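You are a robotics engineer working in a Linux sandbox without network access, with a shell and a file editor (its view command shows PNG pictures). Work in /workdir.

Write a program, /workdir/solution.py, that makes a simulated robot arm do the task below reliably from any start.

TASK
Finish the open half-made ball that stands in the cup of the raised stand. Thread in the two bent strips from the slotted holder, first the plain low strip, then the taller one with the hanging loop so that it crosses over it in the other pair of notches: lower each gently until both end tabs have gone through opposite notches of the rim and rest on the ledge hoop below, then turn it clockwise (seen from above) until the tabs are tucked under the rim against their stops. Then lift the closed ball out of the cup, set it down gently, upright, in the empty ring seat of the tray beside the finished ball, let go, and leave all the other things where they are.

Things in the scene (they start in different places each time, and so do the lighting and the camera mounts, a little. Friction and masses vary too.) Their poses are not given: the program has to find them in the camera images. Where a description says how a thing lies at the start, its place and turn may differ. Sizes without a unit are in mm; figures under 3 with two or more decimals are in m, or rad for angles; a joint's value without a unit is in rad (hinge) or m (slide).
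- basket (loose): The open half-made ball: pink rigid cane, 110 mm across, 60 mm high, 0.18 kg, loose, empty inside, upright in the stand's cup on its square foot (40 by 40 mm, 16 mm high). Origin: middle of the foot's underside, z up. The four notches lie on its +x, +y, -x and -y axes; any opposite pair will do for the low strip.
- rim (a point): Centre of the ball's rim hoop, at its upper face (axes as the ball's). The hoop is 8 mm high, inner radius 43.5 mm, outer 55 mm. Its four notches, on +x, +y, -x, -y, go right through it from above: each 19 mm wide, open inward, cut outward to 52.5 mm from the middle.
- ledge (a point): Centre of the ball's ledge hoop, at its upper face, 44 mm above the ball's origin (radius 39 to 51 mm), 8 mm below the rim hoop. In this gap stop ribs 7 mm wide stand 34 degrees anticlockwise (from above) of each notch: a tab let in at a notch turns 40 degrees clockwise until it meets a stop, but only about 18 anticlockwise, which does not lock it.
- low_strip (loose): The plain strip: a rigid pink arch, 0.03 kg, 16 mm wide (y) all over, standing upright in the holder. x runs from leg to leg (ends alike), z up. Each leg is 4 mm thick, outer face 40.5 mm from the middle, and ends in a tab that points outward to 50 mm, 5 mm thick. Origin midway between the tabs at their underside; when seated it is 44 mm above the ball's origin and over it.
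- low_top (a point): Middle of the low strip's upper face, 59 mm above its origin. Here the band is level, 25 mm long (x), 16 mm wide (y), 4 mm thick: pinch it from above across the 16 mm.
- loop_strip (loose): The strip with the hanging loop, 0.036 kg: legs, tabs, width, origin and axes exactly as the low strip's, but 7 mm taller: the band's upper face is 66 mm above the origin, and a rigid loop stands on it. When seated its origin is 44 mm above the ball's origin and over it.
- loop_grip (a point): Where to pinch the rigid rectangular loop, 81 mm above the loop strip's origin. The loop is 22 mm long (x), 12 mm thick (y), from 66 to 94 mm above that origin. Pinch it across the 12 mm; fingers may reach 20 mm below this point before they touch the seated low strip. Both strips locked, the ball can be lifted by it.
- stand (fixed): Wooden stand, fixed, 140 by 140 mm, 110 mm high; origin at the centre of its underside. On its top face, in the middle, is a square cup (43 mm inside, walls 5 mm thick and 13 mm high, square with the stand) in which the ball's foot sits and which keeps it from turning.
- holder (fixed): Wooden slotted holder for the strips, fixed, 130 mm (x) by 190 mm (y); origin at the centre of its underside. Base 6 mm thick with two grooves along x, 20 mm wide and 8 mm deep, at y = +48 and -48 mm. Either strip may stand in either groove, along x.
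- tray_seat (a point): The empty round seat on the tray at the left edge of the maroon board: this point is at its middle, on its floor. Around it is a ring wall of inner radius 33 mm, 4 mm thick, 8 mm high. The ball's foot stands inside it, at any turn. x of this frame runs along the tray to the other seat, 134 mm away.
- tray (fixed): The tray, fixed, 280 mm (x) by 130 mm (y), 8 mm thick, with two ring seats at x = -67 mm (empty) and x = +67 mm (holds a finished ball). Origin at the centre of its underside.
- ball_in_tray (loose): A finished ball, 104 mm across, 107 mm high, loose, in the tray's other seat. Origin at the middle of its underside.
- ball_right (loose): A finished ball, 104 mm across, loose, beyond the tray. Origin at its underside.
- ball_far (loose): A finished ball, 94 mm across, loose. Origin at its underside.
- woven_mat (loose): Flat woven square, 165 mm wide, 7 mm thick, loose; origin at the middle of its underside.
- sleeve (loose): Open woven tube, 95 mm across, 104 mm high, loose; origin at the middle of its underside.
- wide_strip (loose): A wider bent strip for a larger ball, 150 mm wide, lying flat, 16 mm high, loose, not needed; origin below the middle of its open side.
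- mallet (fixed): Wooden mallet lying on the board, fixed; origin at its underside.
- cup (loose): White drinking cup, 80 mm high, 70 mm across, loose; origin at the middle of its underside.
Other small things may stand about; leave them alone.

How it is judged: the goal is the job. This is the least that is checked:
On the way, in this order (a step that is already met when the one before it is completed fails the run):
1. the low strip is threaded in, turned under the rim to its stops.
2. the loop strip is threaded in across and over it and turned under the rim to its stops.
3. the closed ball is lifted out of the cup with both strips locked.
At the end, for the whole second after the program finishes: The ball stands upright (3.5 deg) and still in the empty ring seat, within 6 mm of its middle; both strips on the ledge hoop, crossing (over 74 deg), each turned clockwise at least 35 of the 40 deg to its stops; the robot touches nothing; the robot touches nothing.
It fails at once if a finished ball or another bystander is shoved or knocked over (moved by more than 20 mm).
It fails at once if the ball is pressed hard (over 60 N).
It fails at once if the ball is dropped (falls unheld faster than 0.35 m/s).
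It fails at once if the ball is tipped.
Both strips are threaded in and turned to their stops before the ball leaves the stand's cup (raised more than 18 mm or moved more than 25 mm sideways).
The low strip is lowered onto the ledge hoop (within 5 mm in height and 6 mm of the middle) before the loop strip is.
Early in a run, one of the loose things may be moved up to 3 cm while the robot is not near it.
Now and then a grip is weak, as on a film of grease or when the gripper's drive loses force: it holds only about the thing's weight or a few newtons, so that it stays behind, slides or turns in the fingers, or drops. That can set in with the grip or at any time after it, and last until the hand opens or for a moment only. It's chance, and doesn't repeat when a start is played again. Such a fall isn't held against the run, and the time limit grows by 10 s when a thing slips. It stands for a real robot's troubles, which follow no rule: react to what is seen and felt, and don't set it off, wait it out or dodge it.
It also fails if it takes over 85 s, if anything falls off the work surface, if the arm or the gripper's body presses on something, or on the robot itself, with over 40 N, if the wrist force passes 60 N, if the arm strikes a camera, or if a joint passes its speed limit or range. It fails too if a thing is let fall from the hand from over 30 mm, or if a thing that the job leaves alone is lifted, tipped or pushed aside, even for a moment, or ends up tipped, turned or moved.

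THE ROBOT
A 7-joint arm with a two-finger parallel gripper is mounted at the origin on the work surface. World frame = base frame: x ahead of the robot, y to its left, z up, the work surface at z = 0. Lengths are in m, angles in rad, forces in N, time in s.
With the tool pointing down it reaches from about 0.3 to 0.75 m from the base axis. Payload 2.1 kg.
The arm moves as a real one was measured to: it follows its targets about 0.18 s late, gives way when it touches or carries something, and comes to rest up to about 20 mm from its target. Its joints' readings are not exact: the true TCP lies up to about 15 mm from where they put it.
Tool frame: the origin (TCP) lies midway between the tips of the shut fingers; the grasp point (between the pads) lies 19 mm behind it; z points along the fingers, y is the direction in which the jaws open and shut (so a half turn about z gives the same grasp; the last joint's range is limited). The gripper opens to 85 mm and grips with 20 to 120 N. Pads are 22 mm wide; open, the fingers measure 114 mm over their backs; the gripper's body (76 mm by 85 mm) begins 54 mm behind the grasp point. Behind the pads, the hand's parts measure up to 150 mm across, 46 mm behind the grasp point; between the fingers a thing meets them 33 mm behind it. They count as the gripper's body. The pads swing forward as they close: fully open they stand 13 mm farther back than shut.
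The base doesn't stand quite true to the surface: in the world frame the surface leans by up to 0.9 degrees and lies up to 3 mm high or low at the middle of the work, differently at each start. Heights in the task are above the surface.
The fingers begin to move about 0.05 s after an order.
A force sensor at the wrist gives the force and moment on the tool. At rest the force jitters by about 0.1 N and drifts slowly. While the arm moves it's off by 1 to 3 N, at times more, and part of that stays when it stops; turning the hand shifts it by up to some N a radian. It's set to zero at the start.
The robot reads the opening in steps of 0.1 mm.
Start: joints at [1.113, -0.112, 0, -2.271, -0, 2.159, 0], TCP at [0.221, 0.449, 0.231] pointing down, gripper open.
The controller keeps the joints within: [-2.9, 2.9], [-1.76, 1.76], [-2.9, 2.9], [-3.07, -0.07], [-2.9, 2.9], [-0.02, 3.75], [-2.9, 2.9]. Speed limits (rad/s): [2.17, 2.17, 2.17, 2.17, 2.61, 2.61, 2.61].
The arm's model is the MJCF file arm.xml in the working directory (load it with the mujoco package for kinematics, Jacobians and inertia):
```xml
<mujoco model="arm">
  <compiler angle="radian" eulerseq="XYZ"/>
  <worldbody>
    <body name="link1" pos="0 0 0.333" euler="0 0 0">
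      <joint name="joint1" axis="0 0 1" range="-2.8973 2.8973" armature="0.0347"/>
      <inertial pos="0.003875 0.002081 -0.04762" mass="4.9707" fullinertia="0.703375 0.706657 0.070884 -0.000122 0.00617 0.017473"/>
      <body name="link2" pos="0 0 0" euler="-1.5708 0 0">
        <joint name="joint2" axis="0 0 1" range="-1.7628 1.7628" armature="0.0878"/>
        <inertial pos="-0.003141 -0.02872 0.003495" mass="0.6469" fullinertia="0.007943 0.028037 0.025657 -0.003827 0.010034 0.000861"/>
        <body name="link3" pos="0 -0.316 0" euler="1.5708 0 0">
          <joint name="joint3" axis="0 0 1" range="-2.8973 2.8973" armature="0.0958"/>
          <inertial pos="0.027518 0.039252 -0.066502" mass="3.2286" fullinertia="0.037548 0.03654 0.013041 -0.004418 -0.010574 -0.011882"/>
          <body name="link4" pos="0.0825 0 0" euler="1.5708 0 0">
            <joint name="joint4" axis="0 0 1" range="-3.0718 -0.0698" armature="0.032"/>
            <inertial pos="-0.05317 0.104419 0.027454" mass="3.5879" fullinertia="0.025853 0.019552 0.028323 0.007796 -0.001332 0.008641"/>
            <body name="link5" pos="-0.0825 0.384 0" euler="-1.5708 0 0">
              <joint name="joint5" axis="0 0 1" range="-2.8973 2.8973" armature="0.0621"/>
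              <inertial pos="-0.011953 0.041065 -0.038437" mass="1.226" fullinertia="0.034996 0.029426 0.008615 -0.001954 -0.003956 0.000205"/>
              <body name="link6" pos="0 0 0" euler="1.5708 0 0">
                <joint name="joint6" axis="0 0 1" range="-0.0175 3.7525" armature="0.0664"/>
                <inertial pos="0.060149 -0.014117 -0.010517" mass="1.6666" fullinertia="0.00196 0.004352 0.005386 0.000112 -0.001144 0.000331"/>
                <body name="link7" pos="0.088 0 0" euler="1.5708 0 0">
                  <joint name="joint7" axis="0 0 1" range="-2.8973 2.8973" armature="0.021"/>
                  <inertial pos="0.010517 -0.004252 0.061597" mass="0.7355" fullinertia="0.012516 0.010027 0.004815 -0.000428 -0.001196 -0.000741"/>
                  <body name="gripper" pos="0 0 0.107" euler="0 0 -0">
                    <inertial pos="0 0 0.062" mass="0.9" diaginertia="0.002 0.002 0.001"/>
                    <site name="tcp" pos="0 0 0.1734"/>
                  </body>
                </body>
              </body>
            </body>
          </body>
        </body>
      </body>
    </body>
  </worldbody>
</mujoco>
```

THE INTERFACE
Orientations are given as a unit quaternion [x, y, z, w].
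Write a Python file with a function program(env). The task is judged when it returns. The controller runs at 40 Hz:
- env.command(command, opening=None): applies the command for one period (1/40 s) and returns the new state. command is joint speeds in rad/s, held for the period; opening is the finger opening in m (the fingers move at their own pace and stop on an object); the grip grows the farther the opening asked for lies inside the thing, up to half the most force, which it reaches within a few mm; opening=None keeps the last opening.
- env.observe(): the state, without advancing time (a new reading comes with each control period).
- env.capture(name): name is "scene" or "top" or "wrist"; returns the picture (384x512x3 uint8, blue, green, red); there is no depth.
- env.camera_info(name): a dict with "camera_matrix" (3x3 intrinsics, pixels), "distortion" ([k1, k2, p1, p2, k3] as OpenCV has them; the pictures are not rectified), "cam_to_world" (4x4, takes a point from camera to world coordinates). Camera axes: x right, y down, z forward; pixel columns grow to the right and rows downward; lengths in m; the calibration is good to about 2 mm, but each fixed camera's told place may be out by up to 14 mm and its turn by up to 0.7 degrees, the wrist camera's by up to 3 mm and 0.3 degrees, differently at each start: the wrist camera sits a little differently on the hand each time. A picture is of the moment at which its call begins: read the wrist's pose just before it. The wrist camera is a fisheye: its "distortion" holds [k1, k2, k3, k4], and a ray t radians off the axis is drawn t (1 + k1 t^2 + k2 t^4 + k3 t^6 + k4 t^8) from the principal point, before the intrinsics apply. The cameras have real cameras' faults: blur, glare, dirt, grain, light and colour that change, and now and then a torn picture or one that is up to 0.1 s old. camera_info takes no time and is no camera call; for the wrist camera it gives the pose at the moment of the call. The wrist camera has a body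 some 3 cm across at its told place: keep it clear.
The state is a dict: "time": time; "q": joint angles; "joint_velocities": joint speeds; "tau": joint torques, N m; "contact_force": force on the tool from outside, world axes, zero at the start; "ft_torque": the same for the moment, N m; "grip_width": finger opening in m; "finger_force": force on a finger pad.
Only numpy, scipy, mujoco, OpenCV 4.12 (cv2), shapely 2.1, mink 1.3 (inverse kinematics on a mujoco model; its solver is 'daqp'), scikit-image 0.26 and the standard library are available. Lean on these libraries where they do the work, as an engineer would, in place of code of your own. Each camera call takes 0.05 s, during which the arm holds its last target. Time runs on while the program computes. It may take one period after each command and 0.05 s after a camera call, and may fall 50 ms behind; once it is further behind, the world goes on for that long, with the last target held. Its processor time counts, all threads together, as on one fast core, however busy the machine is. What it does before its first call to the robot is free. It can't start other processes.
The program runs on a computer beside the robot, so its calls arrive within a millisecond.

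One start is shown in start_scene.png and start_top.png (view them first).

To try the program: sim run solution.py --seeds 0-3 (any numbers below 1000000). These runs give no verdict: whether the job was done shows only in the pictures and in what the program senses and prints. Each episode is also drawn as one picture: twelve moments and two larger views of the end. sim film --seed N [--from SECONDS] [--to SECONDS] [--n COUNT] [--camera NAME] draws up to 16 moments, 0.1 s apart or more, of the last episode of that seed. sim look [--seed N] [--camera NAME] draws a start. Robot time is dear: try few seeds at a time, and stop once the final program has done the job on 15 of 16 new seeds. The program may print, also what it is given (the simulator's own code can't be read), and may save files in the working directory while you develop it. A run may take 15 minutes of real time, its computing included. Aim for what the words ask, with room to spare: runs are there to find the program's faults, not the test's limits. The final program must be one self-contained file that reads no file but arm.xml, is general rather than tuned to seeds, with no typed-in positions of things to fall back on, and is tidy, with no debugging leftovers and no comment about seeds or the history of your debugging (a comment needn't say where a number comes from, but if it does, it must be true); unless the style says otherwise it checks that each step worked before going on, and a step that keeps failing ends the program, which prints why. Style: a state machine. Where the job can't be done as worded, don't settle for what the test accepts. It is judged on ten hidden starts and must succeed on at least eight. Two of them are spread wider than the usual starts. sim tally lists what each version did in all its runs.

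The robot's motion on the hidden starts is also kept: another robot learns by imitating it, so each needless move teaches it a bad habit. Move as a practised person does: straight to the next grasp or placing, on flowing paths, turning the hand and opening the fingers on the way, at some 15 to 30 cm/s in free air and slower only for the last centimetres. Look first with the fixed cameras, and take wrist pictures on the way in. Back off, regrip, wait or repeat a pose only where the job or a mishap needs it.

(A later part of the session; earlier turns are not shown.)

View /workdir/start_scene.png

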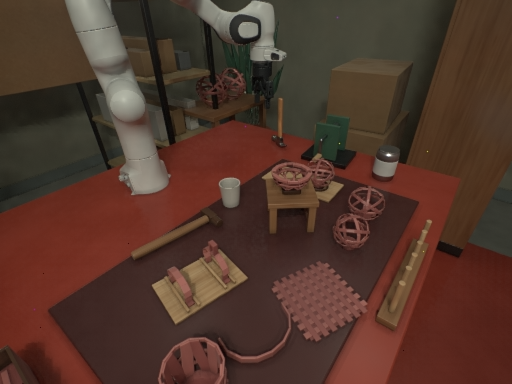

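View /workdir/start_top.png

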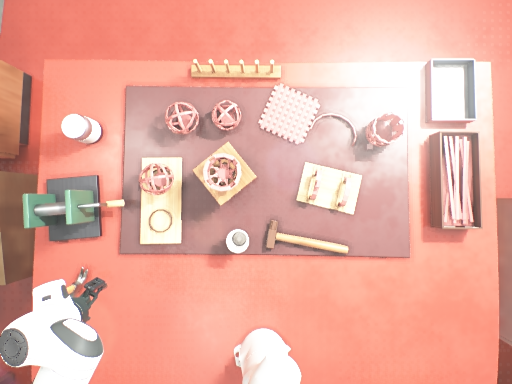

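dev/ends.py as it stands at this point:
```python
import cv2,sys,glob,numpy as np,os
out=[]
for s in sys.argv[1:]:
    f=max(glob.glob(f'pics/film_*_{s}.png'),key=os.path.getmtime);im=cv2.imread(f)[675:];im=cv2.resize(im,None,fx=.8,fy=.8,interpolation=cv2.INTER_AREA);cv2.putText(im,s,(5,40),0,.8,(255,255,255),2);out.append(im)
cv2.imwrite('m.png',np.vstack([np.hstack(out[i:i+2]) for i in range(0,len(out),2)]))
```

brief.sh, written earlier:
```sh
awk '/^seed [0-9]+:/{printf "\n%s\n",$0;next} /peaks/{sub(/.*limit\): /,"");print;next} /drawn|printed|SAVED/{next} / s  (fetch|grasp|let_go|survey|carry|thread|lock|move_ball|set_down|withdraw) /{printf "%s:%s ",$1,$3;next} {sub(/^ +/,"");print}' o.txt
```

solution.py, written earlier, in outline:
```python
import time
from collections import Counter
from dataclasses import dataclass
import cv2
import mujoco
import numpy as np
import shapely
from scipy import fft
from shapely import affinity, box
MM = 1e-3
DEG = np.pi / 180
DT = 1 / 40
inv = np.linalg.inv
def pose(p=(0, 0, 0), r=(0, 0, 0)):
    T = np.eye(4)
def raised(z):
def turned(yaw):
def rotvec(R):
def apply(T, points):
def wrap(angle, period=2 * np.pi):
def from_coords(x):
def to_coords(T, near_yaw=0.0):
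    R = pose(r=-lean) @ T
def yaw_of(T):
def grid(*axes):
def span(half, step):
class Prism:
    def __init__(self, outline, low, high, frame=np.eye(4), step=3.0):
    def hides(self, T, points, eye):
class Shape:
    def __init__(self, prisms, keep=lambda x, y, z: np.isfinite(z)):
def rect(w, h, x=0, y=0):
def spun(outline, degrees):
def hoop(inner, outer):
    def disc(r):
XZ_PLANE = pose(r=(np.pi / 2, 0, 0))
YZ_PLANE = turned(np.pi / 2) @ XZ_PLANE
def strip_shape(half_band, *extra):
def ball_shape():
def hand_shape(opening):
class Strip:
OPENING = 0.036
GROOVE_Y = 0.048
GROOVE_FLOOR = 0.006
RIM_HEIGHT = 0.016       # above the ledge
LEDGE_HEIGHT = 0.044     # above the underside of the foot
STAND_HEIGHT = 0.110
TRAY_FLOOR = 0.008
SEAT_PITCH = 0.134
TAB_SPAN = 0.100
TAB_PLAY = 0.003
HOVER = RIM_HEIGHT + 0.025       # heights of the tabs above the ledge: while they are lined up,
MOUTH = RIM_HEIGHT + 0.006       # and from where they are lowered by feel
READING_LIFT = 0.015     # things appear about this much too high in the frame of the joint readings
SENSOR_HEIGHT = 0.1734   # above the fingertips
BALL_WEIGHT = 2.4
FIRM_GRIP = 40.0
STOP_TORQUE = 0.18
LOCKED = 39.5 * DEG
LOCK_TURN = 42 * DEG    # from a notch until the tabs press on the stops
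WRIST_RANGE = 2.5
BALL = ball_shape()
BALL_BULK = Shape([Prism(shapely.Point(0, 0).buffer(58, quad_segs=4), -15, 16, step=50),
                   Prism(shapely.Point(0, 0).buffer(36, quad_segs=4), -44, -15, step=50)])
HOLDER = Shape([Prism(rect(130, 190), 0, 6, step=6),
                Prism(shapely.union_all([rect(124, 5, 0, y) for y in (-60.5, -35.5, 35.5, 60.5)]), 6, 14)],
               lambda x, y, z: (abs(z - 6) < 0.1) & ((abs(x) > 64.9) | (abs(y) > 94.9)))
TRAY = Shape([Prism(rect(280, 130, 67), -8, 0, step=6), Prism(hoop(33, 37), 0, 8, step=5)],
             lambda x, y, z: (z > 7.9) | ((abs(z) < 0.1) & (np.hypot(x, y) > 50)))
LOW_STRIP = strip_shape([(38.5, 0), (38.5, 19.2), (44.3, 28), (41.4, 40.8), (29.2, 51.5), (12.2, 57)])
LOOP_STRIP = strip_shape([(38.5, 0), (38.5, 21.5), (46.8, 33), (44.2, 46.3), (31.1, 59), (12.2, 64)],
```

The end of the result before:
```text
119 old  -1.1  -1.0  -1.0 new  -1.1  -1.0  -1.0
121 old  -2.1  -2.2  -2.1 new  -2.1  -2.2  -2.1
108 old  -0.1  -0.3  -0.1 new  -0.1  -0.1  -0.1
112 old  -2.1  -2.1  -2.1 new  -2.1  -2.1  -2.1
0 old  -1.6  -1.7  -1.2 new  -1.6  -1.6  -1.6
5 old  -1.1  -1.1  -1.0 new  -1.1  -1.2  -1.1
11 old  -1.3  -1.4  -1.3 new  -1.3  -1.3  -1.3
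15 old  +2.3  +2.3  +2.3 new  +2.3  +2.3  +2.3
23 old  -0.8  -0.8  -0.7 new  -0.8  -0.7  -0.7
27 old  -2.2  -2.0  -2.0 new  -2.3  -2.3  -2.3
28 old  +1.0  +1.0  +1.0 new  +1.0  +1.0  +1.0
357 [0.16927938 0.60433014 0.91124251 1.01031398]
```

```bash
cd /workdir && cat > dev/an14.py <<'E'
import sys;sys.path.insert(0,'.');sys.path.insert(0,'dev')
from solution import *
import solution,v21,pickle
M=mujoco.MjModel.from_xml_path('arm.xml')
for sd in [119,121,108,112]+list(range(9,29)):
    R=pickle.load(open(f'data/run_{sd}.pkl','rb'));S=R['steps']
    class E:
        def observe(s):return S[0][0]
    A=Arm(E(),M);P=R['pics'][2:11];o=[]
    if P[0][1]['grip_width']<.037: continue
    for mod in (v21,solution):
      for first in (1,0):
        j=mod.Job.__new__(mod.Job);j.mount=np.eye(4);j.pad_offsets=[]
        for n,st,info,im in P[first:]:
            if len(j.pad_offsets)>=5: break
            v=View(im,info,True);H=A.forward(st['q']);v.hand=H;v.camera=H@j.mount@inv(H)@v.camera;j.look_at_pads(v)
        o.append(f"{j.mount[1,3]*1e3:+5.1f}")
    print(sd,f"w={P[0][1]['grip_width']*1e3:.1f} old",*o[:2],'new',*o[2:])
# seed 119's own frames after a first result that is 5 to 7 mm out
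R=pickle.load(open('data/run_119.pkl','rb'))
for b in(-7,-6,-5,4,5,6):
    j=v21.Job.__new__(v21.Job);j.mount=pose((0,b*MM,0));j.pad_offsets=[b*MM]
    for n,st,info,im in R['pics'][3:12]:
        if len(j.pad_offsets)>=5: break
        v=View(im,info,True);H=A.forward(st['q']);v.hand=H;v.camera=H@j.mount@inv(H)@v.camera;j.look_at_pads(v)
    print(b,np.round(np.array(j.pad_offsets)*1e3,1))
E
python dev/an14.py
```

```text
121 w=40.1 old  -2.1  -2.1 new  -2.1  -2.1
9 w=40.1 old  -1.7  -1.7 new  -1.7  -1.7
10 w=40.1 old  +1.4  +1.4 new  +1.4  +1.4
11 w=40.1 old  -1.3  -1.3 new  -1.3  -1.3
14 w=44.0 old  -1.1  -1.1 new  -1.1  -1.1
15 w=44.0 old  +2.3  +2.3 new  +2.3  +2.3
16 w=44.0 old  +0.1  +0.1 new  +0.1  +0.1
17 w=44.0 old  +0.1  +0.1 new  +0.1  +0.1
18 w=40.1 old  -0.8  -0.8 new  -0.8  -0.8
20 w=44.0 old  -0.5  -0.5 new  -0.5  -0.5
22 w=40.1 old  -0.9  -0.9 new  -0.9  -0.9
23 w=44.0 old  -0.8  -0.8 new  -0.8  -0.8
-7 [-7.]
-6 [-6.  -1.  -1.1 -1.  -1.1]
-5 [-5.  -1.  -1.1 -1.  -1.1]
4 [ 4.  -1.  -1.1 -1.  -1.1]
5 [ 5.  -1.  -1.1 -1.  -1.1]
6 [6.]
```

```bash
cd /workdir && sim run solution.py --seeds 124-131 > o.txt; sh dev/brief.sh; python dev/ends.py 124 125 126 127 128 129 130 131
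```

View /workdir/m.png

```text

seed 124: ran (27.95 s, 0.17 s of it while the program computed)
{'wrist_N': 5.13, 'joint_speed': 0.49}
0.0:survey 0.2:fetch 4.7:grasp 5.0:carry 7.5:thread 8.4:lock 9.0 s  turned 6.0 deg
9.0 s  mishap: the low strip may not have reached its stops
9.0 s  find_in_ball (low strip)
10.6 s  the low strip stands 1 mm above the ledge, turned 10.6 deg
11.4:grasp 11.7:lock 13.1 s  turned 42.6 deg
13.1:let_go 13.2:fetch 16.2:grasp 16.5:carry 19.6:thread 20.6:lock 22.3 s  turned 42.4 deg
22.3:move_ball 24.1:set_down 25.6:withdraw 26.6 s  the ball is 1.3 mm from the seat's middle and leans 0.9 deg
26.6 s  done

seed 125: ran (25.9 s)
{'wrist_N': 3.97, 'joint_speed': 0.66}
0.0:survey 0.1:fetch 4.9:grasp 5.2:carry 8.2:thread 9.2:lock 11.2 s  turned 42.9 deg
11.2:let_go 11.3:fetch 14.1:grasp 14.3:carry 17.2:thread 18.2:lock 19.9 s  turned 42.6 deg
19.9:move_ball 22.1:set_down 23.5:withdraw 24.6 s  the ball is 1.1 mm from the seat's middle and leans 0.4 deg
24.6 s  done

seed 126: ran (26.27 s, 0.12 s of it while the program computed)
{'wrist_N': 5.08, 'joint_speed': 0.4}
0.0:survey 0.1:fetch 4.7:grasp 5.0:carry 7.8:thread 8.8:lock 10.7 s  turned 43.0 deg
10.7:let_go 10.9:fetch 14.2:grasp 14.5:carry 17.9:thread 18.9:lock 20.6 s  turned 42.8 deg
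20.6:move_ball 22.6:set_down 23.9:withdraw 25.0 s  the ball is 0.3 mm from the seat's middle and leans 0.2 deg
25.0 s  done

seed 127: ran (24.77 s, 0.12 s of it while the program computed)
{'wrist_N': 4.91, 'joint_speed': 0.47}
0.0:survey 0.2:fetch 4.8:grasp 5.0:carry 7.9:thread 8.9:lock 10.8 s  turned 43.0 deg
10.8:let_go 11.0:fetch 13.6:grasp 13.9:carry 16.6:thread 17.6:lock 19.2 s  turned 42.7 deg
19.2:move_ball 21.1:set_down 22.4:withdraw 23.5 s  the ball is 1.2 mm from the seat's middle and leans 0.4 deg
23.5 s  done

seed 128: ran (24.56 s, 0.11 s of it while the program computed)
{'wrist_N': 5.04, 'joint_speed': 0.62}
0.0:survey 0.2:fetch 4.6:grasp 4.9:carry 7.1:thread 8.1:lock 10.0 s  turned 42.9 deg
10.0:let_go 10.1:fetch 12.6:grasp 12.9:carry 15.9:thread 16.9:lock 18.6 s  turned 42.6 deg
18.6:move_ball 20.9:set_down 22.2:withdraw 23.3 s  the ball is 1.6 mm from the seat's middle and leans 0.9 deg
23.3 s  done

seed 129: ran (25.1 s, 0.05 s of it while the program computed)
{'wrist_N': 4.49, 'joint_speed': 0.68}
0.0:survey 0.1:fetch 4.9:grasp 5.2:carry 7.3:thread 8.3:lock 10.3 s  turned 43.4 deg
10.3:let_go 10.4:fetch 13.1:grasp 13.4:carry 15.9:thread 17.0:lock 18.6 s  turned 41.9 deg
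18.6:move_ball 21.4:set_down 22.7:withdraw 23.8 s  the ball is 1.6 mm from the seat's middle and leans 0.5 deg
23.8 s  done

seed 130: ran (24.64 s, 0.09 s of it while the program computed)
{'wrist_N': 4.27, 'joint_speed': 0.45}
0.0:survey 0.2:fetch 4.2:grasp 4.5:carry 7.0:thread 8.0:lock 9.9 s  turned 42.9 deg
9.9:let_go 10.1:fetch 12.8:grasp 13.1:carry 16.1:thread 17.1:lock 18.8 s  turned 42.9 deg
18.8:move_ball 20.9:set_down 22.3:withdraw 23.3 s  the ball is 1.2 mm from the seat's middle and leans 0.3 deg
23.3 s  done

seed 131: ran (27.37 s, 0.05 s of it while the program computed)
{'wrist_N': 5.35, 'joint_speed': 0.5}
0.0:survey 0.1:fetch 5.2:grasp 5.5:carry 8.8:thread 9.8 s  mishap: the grip on the low strip is too weak to turn it
9.8 s  regrip (low strip)
10.4:grasp 10.7:lock 12.7 s  turned 43.1 deg
12.7:let_go 12.8:fetch 15.8:grasp 16.1:carry 19.1:thread 20.1:lock 21.8 s  turned 42.5 deg
21.8:move_ball 23.7:set_down 25.0:withdraw 26.1 s  the ball is 1.4 mm from the seat's middle and leans 0.5 deg
26.1 s  done
8 run
```

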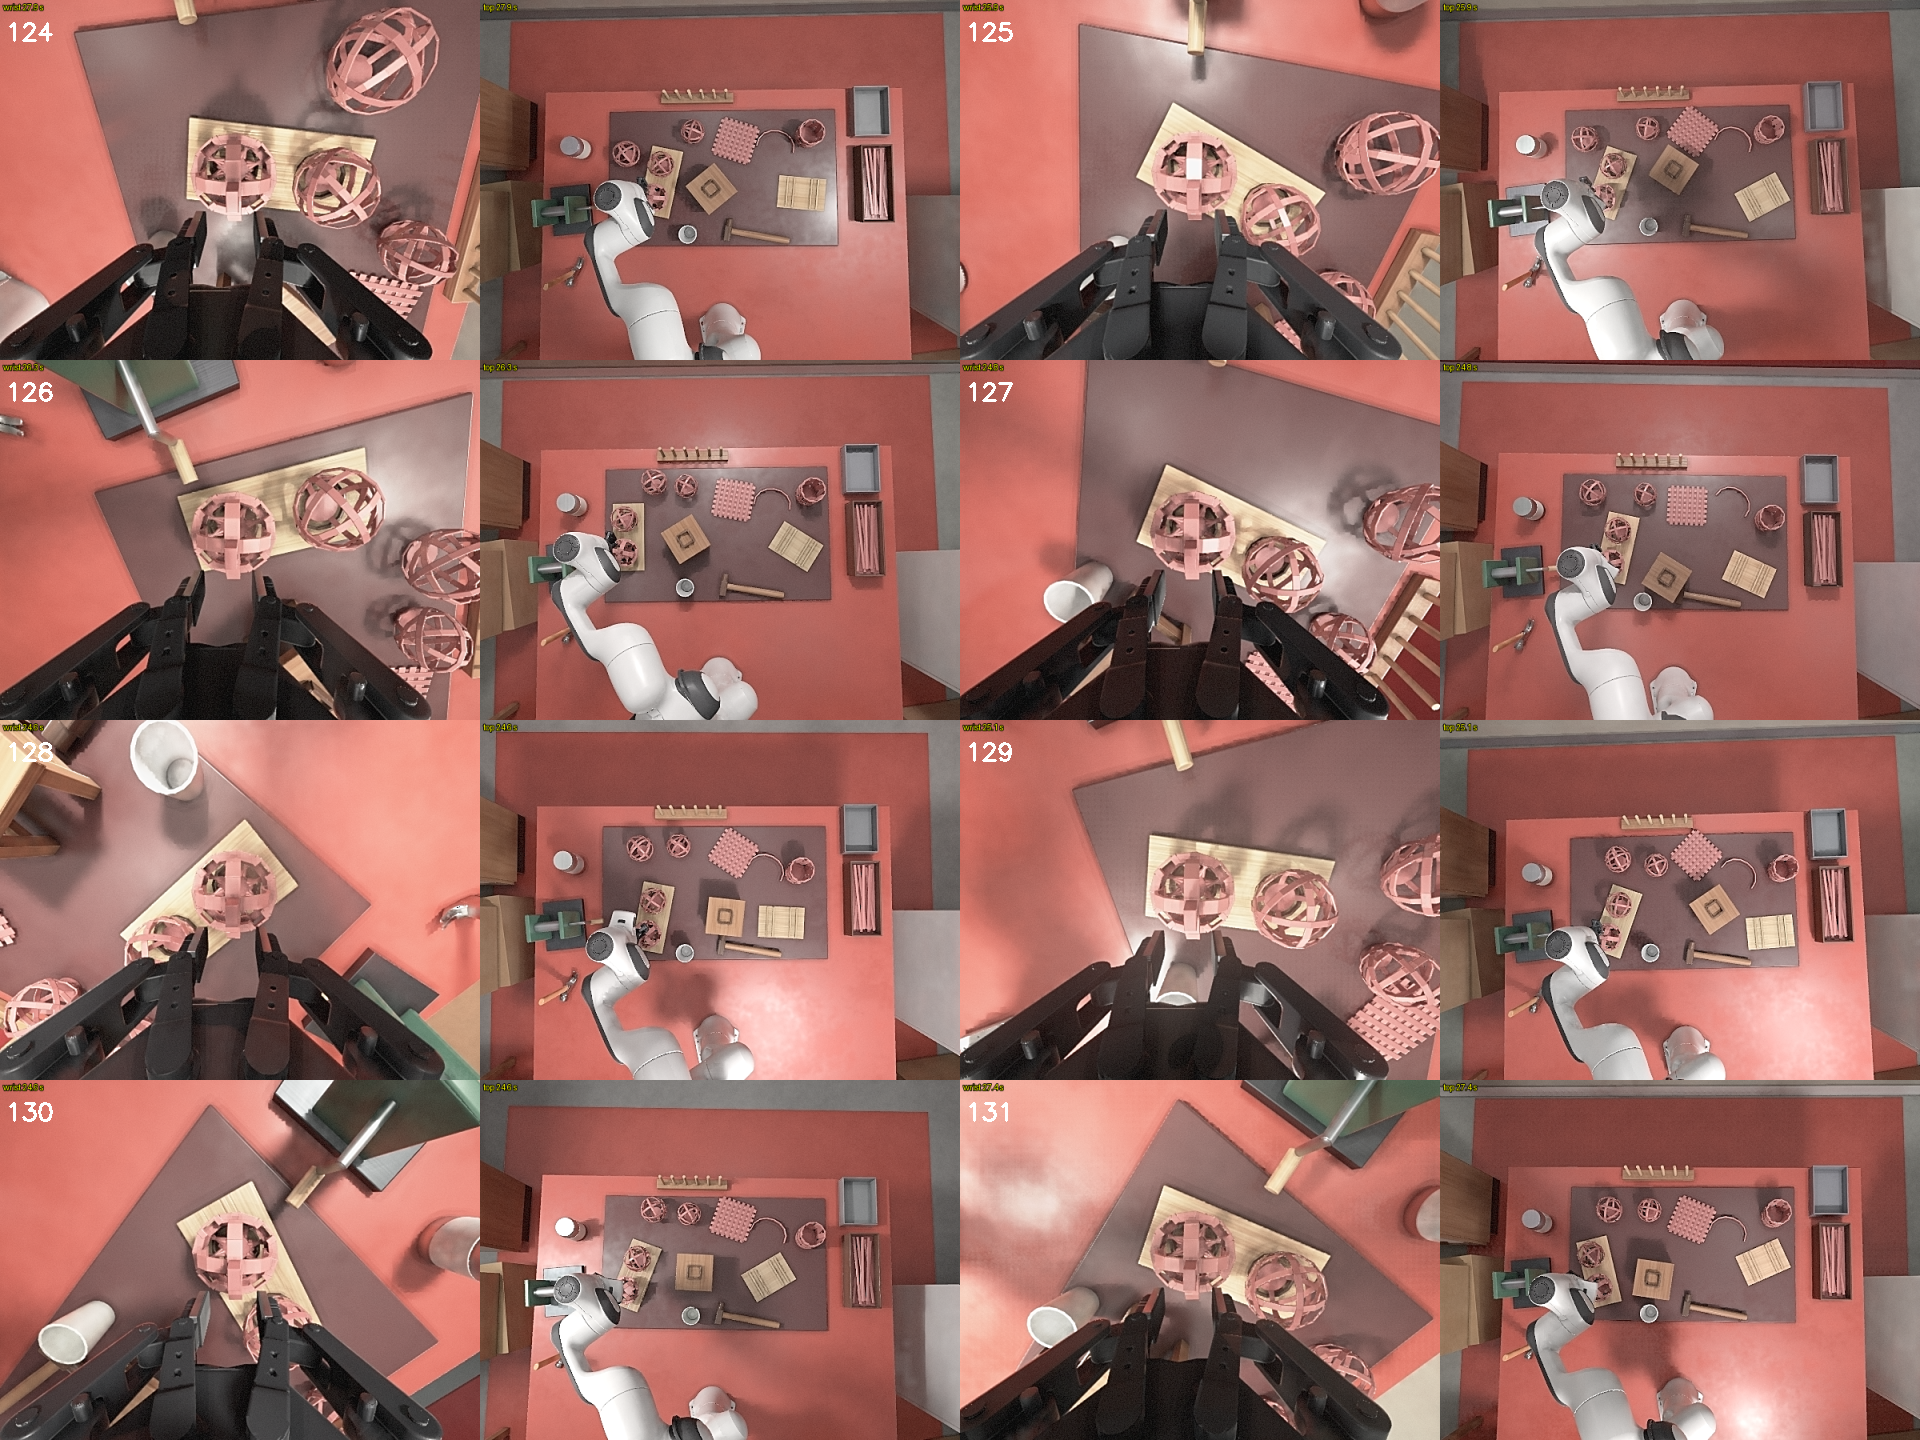

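```bash
cd /workdir && sim run solution.py --seeds 132-139 > o.txt; sh dev/brief.sh; python dev/ends.py 132 133 134 135 136 137 138 139; sim tally | tail -7
```

View /workdir/m.png

```text

seed 132: ran (24.36 s, 0.11 s of it while the program computed)
{'wrist_N': 5.31, 'joint_speed': 0.63}
0.0:survey 0.1:fetch 4.9:grasp 5.2:carry 7.7:thread 8.7:lock 10.6 s  turned 42.9 deg
10.6:let_go 10.8:fetch 13.4:grasp 13.7:carry 16.6:thread 17.6:lock 19.3 s  turned 42.2 deg
19.3:move_ball 22.7 s  mishap: the empty seat is not seen
23.1 s  giving up: the empty seat is not seen

seed 133: ran (26.19 s, 0.14 s of it while the program computed)
{'wrist_N': 4.99, 'joint_speed': 0.68}
0.0:survey 0.2:fetch 5.0:grasp 5.3:carry 8.3:thread 9.4:lock 11.3 s  turned 42.8 deg
11.3:let_go 11.5:fetch 14.2:grasp 14.5:carry 17.3:thread 18.3:lock 20.0 s  turned 42.6 deg
20.0:move_ball 22.5:set_down 23.8:withdraw 24.9 s  the ball is 0.6 mm from the seat's middle and leans 0.3 deg
24.9 s  done

seed 134: ran (26.4 s, 0.12 s of it while the program computed)
{'wrist_N': 4.14, 'joint_speed': 0.44}
0.0:survey 0.1:fetch 5.0:grasp 5.3:carry 8.4:thread 9.5:lock 11.4 s  turned 43.0 deg
11.4:let_go 11.6:fetch 14.6:grasp 14.9:carry 17.9:thread 18.9:lock 20.5 s  turned 42.3 deg
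20.5:move_ball 22.6:set_down 24.0:withdraw 25.1 s  the ball is 1.5 mm from the seat's middle and leans 0.2 deg
25.1 s  done

seed 135: ran (25.88 s, 0.06 s of it while the program computed)
{'wrist_N': 4.74, 'joint_speed': 0.48}
0.0:survey 0.1:fetch 4.9:grasp 5.1:carry 8.1:thread 9.2:lock 11.1 s  turned 42.9 deg
11.1:let_go 11.2:fetch 14.2:grasp 14.5:carry 17.3:thread 18.3:lock 19.9 s  turned 42.8 deg
19.9:move_ball 22.2:set_down 23.5:withdraw 24.6 s  the ball is 2.0 mm from the seat's middle and leans 0.5 deg
24.6 s  done

seed 136: ran (24.18 s, 0.06 s of it while the program computed)
{'wrist_N': 4.77, 'joint_speed': 0.52}
0.0:survey 0.2:fetch 4.7:grasp 4.9:carry 7.5:thread 8.5:lock 10.4 s  turned 43.1 deg
10.4:let_go 10.6:fetch 13.0:grasp 13.3:carry 15.7:thread 16.7:lock 18.4 s  turned 42.3 deg
18.4:move_ball 20.5:set_down 21.8:withdraw 22.9 s  the ball is 1.2 mm from the seat's middle and leans 0.4 deg
22.9 s  done

seed 137: ran (25.2 s)
{'wrist_N': 4.6, 'joint_speed': 0.56}
0.0:survey 0.1:fetch 4.7:grasp 5.0:carry 8.1:thread 9.1:lock 11.1 s  turned 42.9 deg
11.1:let_go 11.2:fetch 14.0:grasp 14.3:carry 17.1:thread 18.1:lock 19.8 s  turned 42.6 deg
19.8:move_ball 21.4:set_down 22.8:withdraw 23.9 s  the ball is 1.4 mm from the seat's middle and leans 0.3 deg
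23.9 s  done

seed 138: ran (25.02 s)
{'wrist_N': 4.71, 'joint_speed': 0.59}
0.0:survey 0.1:fetch 5.0:grasp 5.3:carry 7.6:thread 8.6:lock 10.6 s  turned 43.2 deg
10.6:let_go 10.7:fetch 13.4:grasp 13.7:carry 16.4:thread 17.4:lock 19.0 s  turned 42.4 deg
19.0:move_ball 21.4:set_down 22.6:withdraw 23.7 s  the ball is 0.8 mm from the seat's middle and leans 0.5 deg
23.7 s  done

seed 139: ran (24.46 s, 0.06 s of it while the program computed)
{'wrist_N': 5.09, 'joint_speed': 0.43}
0.0:survey 0.2:fetch 4.5:grasp 4.7:carry 7.3:thread 8.3:lock 10.2 s  turned 42.8 deg
10.2:let_go 10.4:fetch 12.7:grasp 13.0:carry 15.5:thread 16.6:lock 18.2 s  turned 42.7 deg
18.2:move_ball 20.7:set_down 22.1:withdraw 23.2 s  the ball is 1.7 mm from the seat's middle and leans 0.3 deg
23.2 s  done
8 run
version 18, dev/recorded.py: 1 runs, on seeds 11; peak wrist force 5 N, highest fall 0 mm, largest shift of a thing to be left alone 0 mm
version 19, dev/recorded.py: 1 runs, on seeds 19; peak wrist force 16 N, highest fall 3 mm, largest shift of a thing to be left alone 0 mm
version 20, solution.py: 16 runs, on seeds 100-115; peak wrist force 16 N, highest fall 3 mm, largest shift of a thing to be left alone 0 mm
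version 21, dev/recorded.py: 2 runs, on seeds 108,112; peak wrist force 17 N, highest fall 0 mm, largest shift of a thing to be left alone 0 mm
version 22, solution.py: 8 runs, on seeds 116-123; peak wrist force 22 N, highest fall 3 mm, largest shift of a thing to be left alone 0 mm
version 23, dev/recorded.py: 2 runs, on seeds 119,121; peak wrist force 5 N, highest fall 0 mm, largest shift of a thing to be left alone 0 mm
version 24, solution.py as it stands: 16 runs, on seeds 124-139; peak wrist force 5 N, highest fall 3 mm, largest shift of a thing to be left alone 0 mm
```

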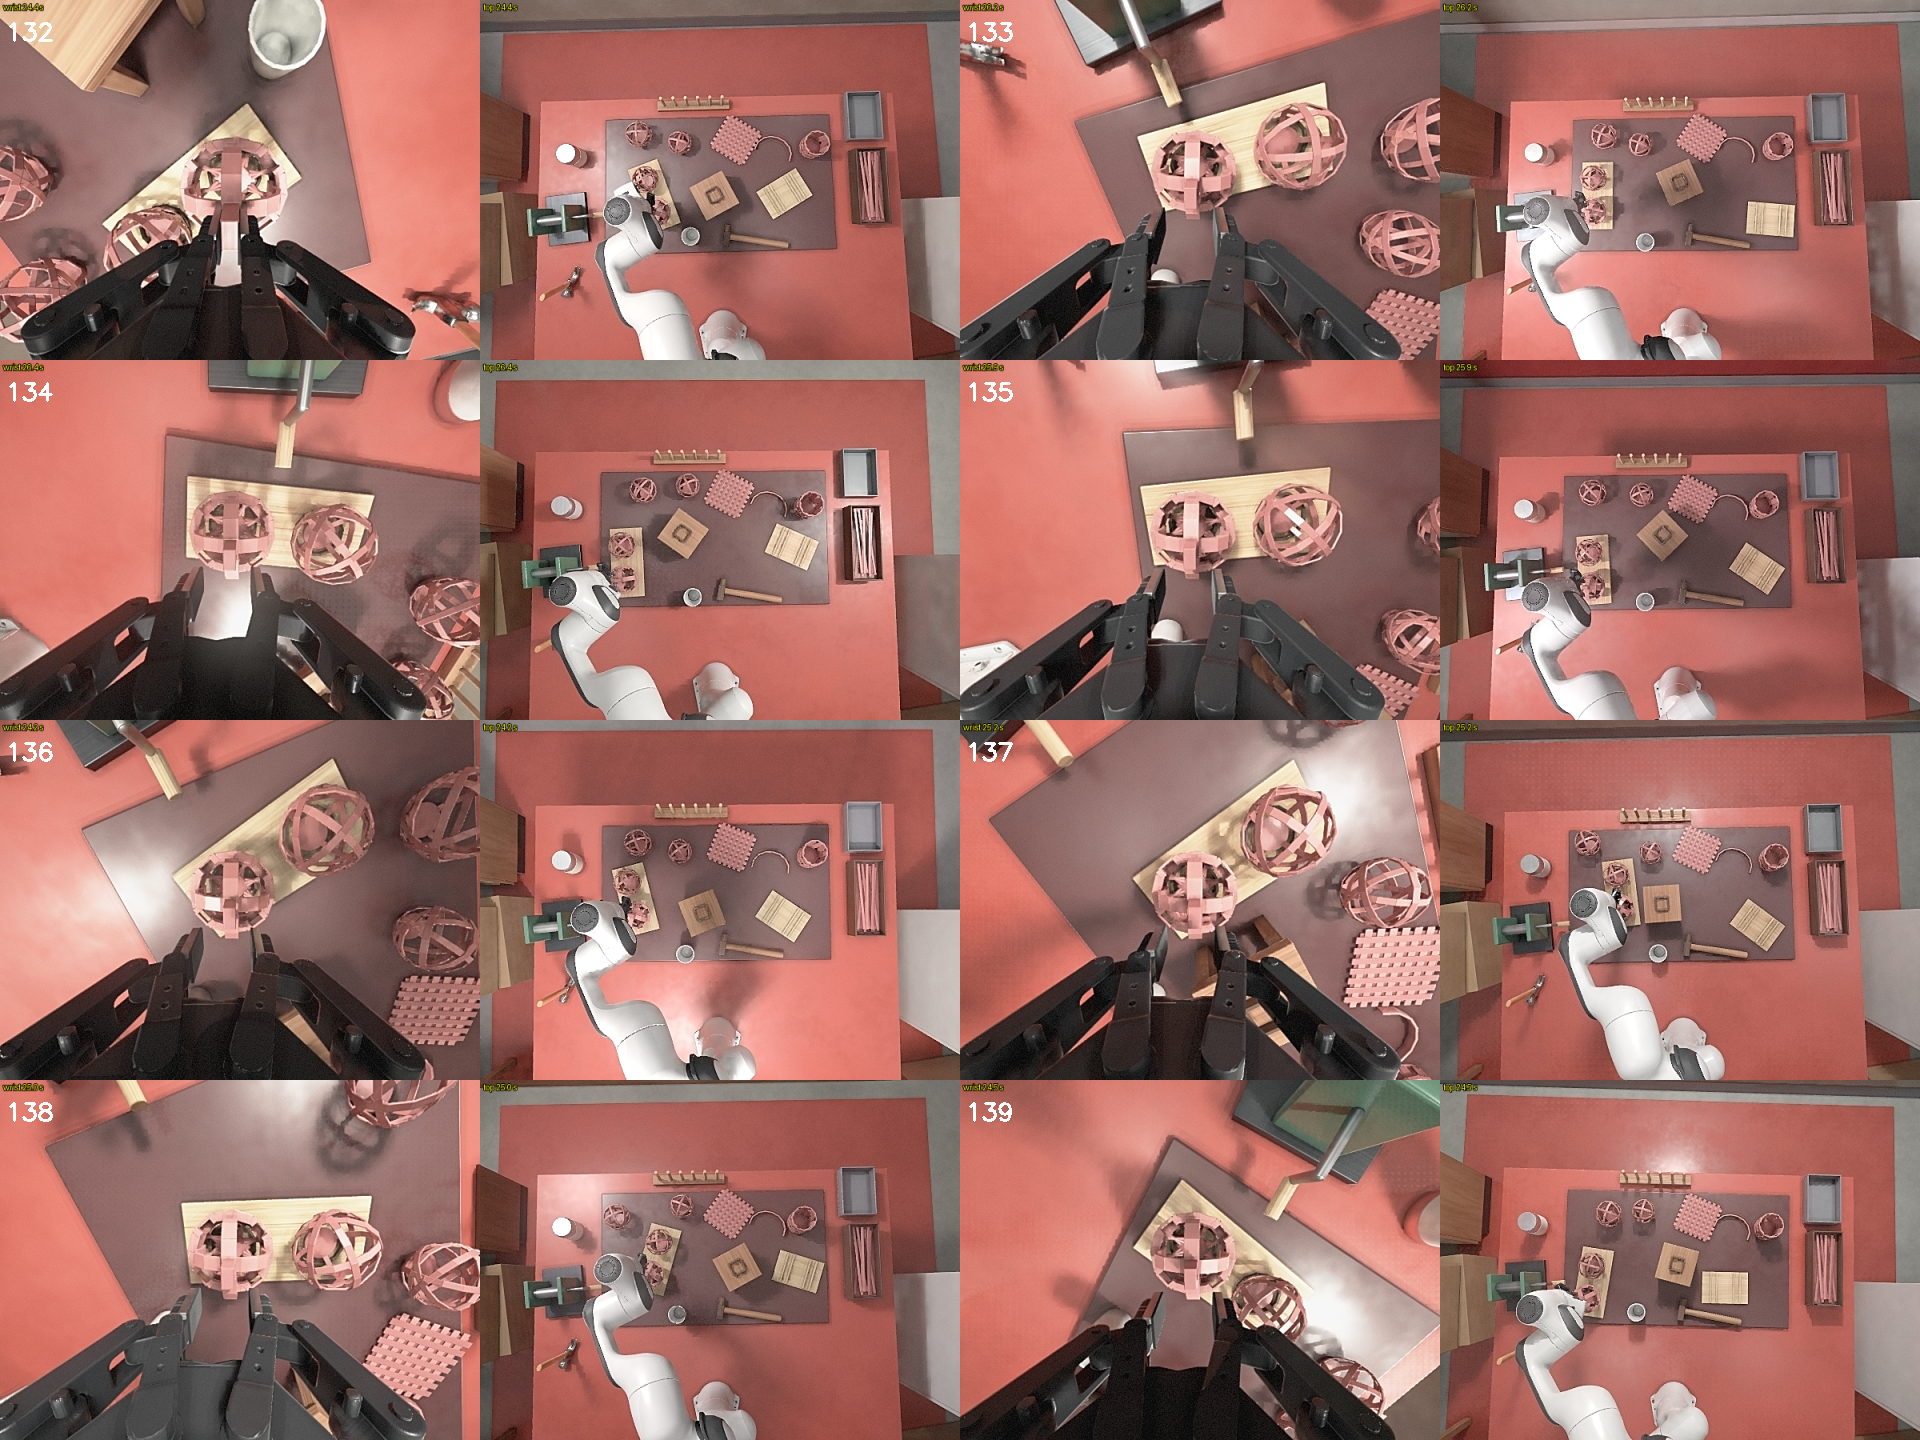

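```bash
cd /workdir && sim film --seed 132 --from 19.4 --to 22.6 --n 8 --camera wrist; cp $(ls -t pics/part_*_132.png | head -1) m.png; grep -n "open(\|seed\|debug\|pickle" solution.py; wc -l solution.py; sim tally | awk '/runs/{for(i=1;i<=NF;i++) if($(i+1)~/^runs/) n+=$i} END{print n" runs in all"}'
```

View /workdir/m.png

```text
picture: /workdir/pics/part_4_132.png
1340 solution.py
109 runs in all
```

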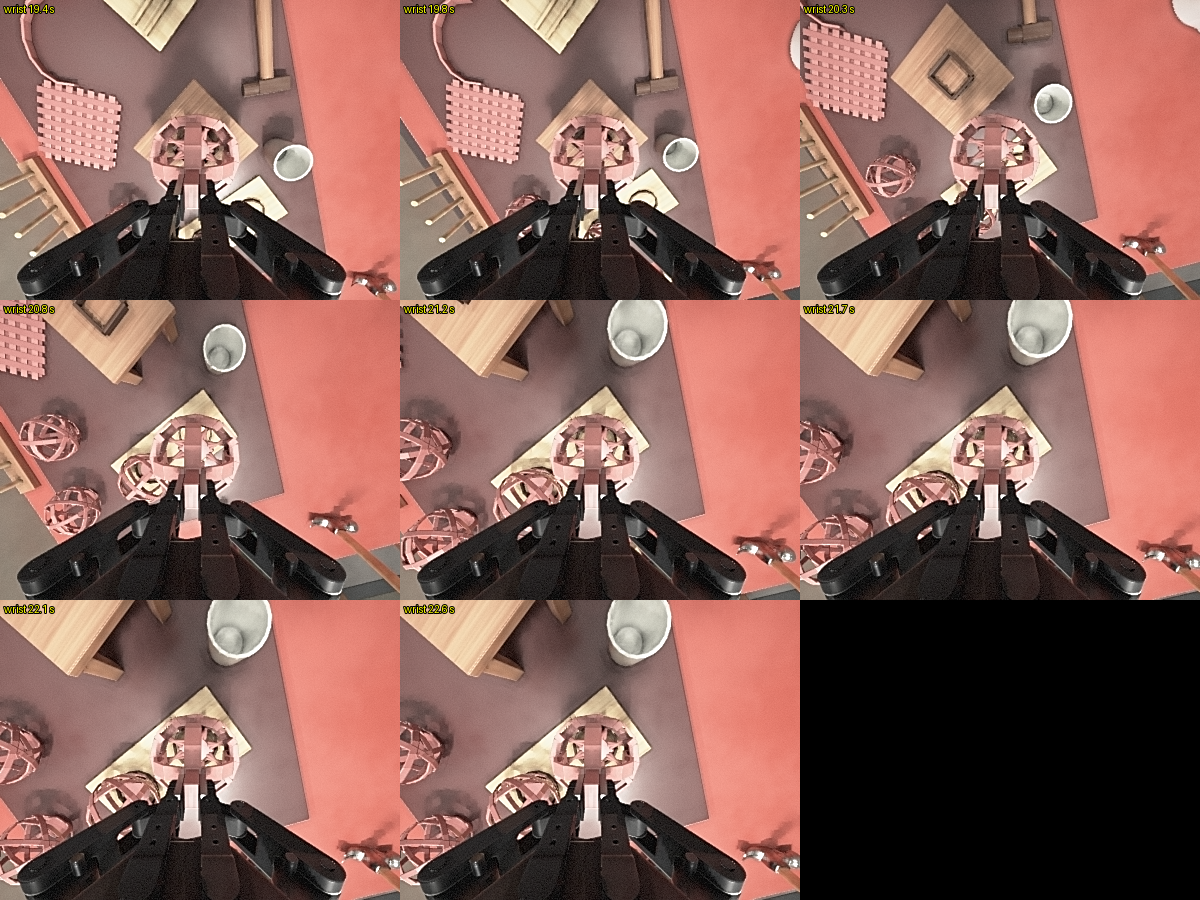

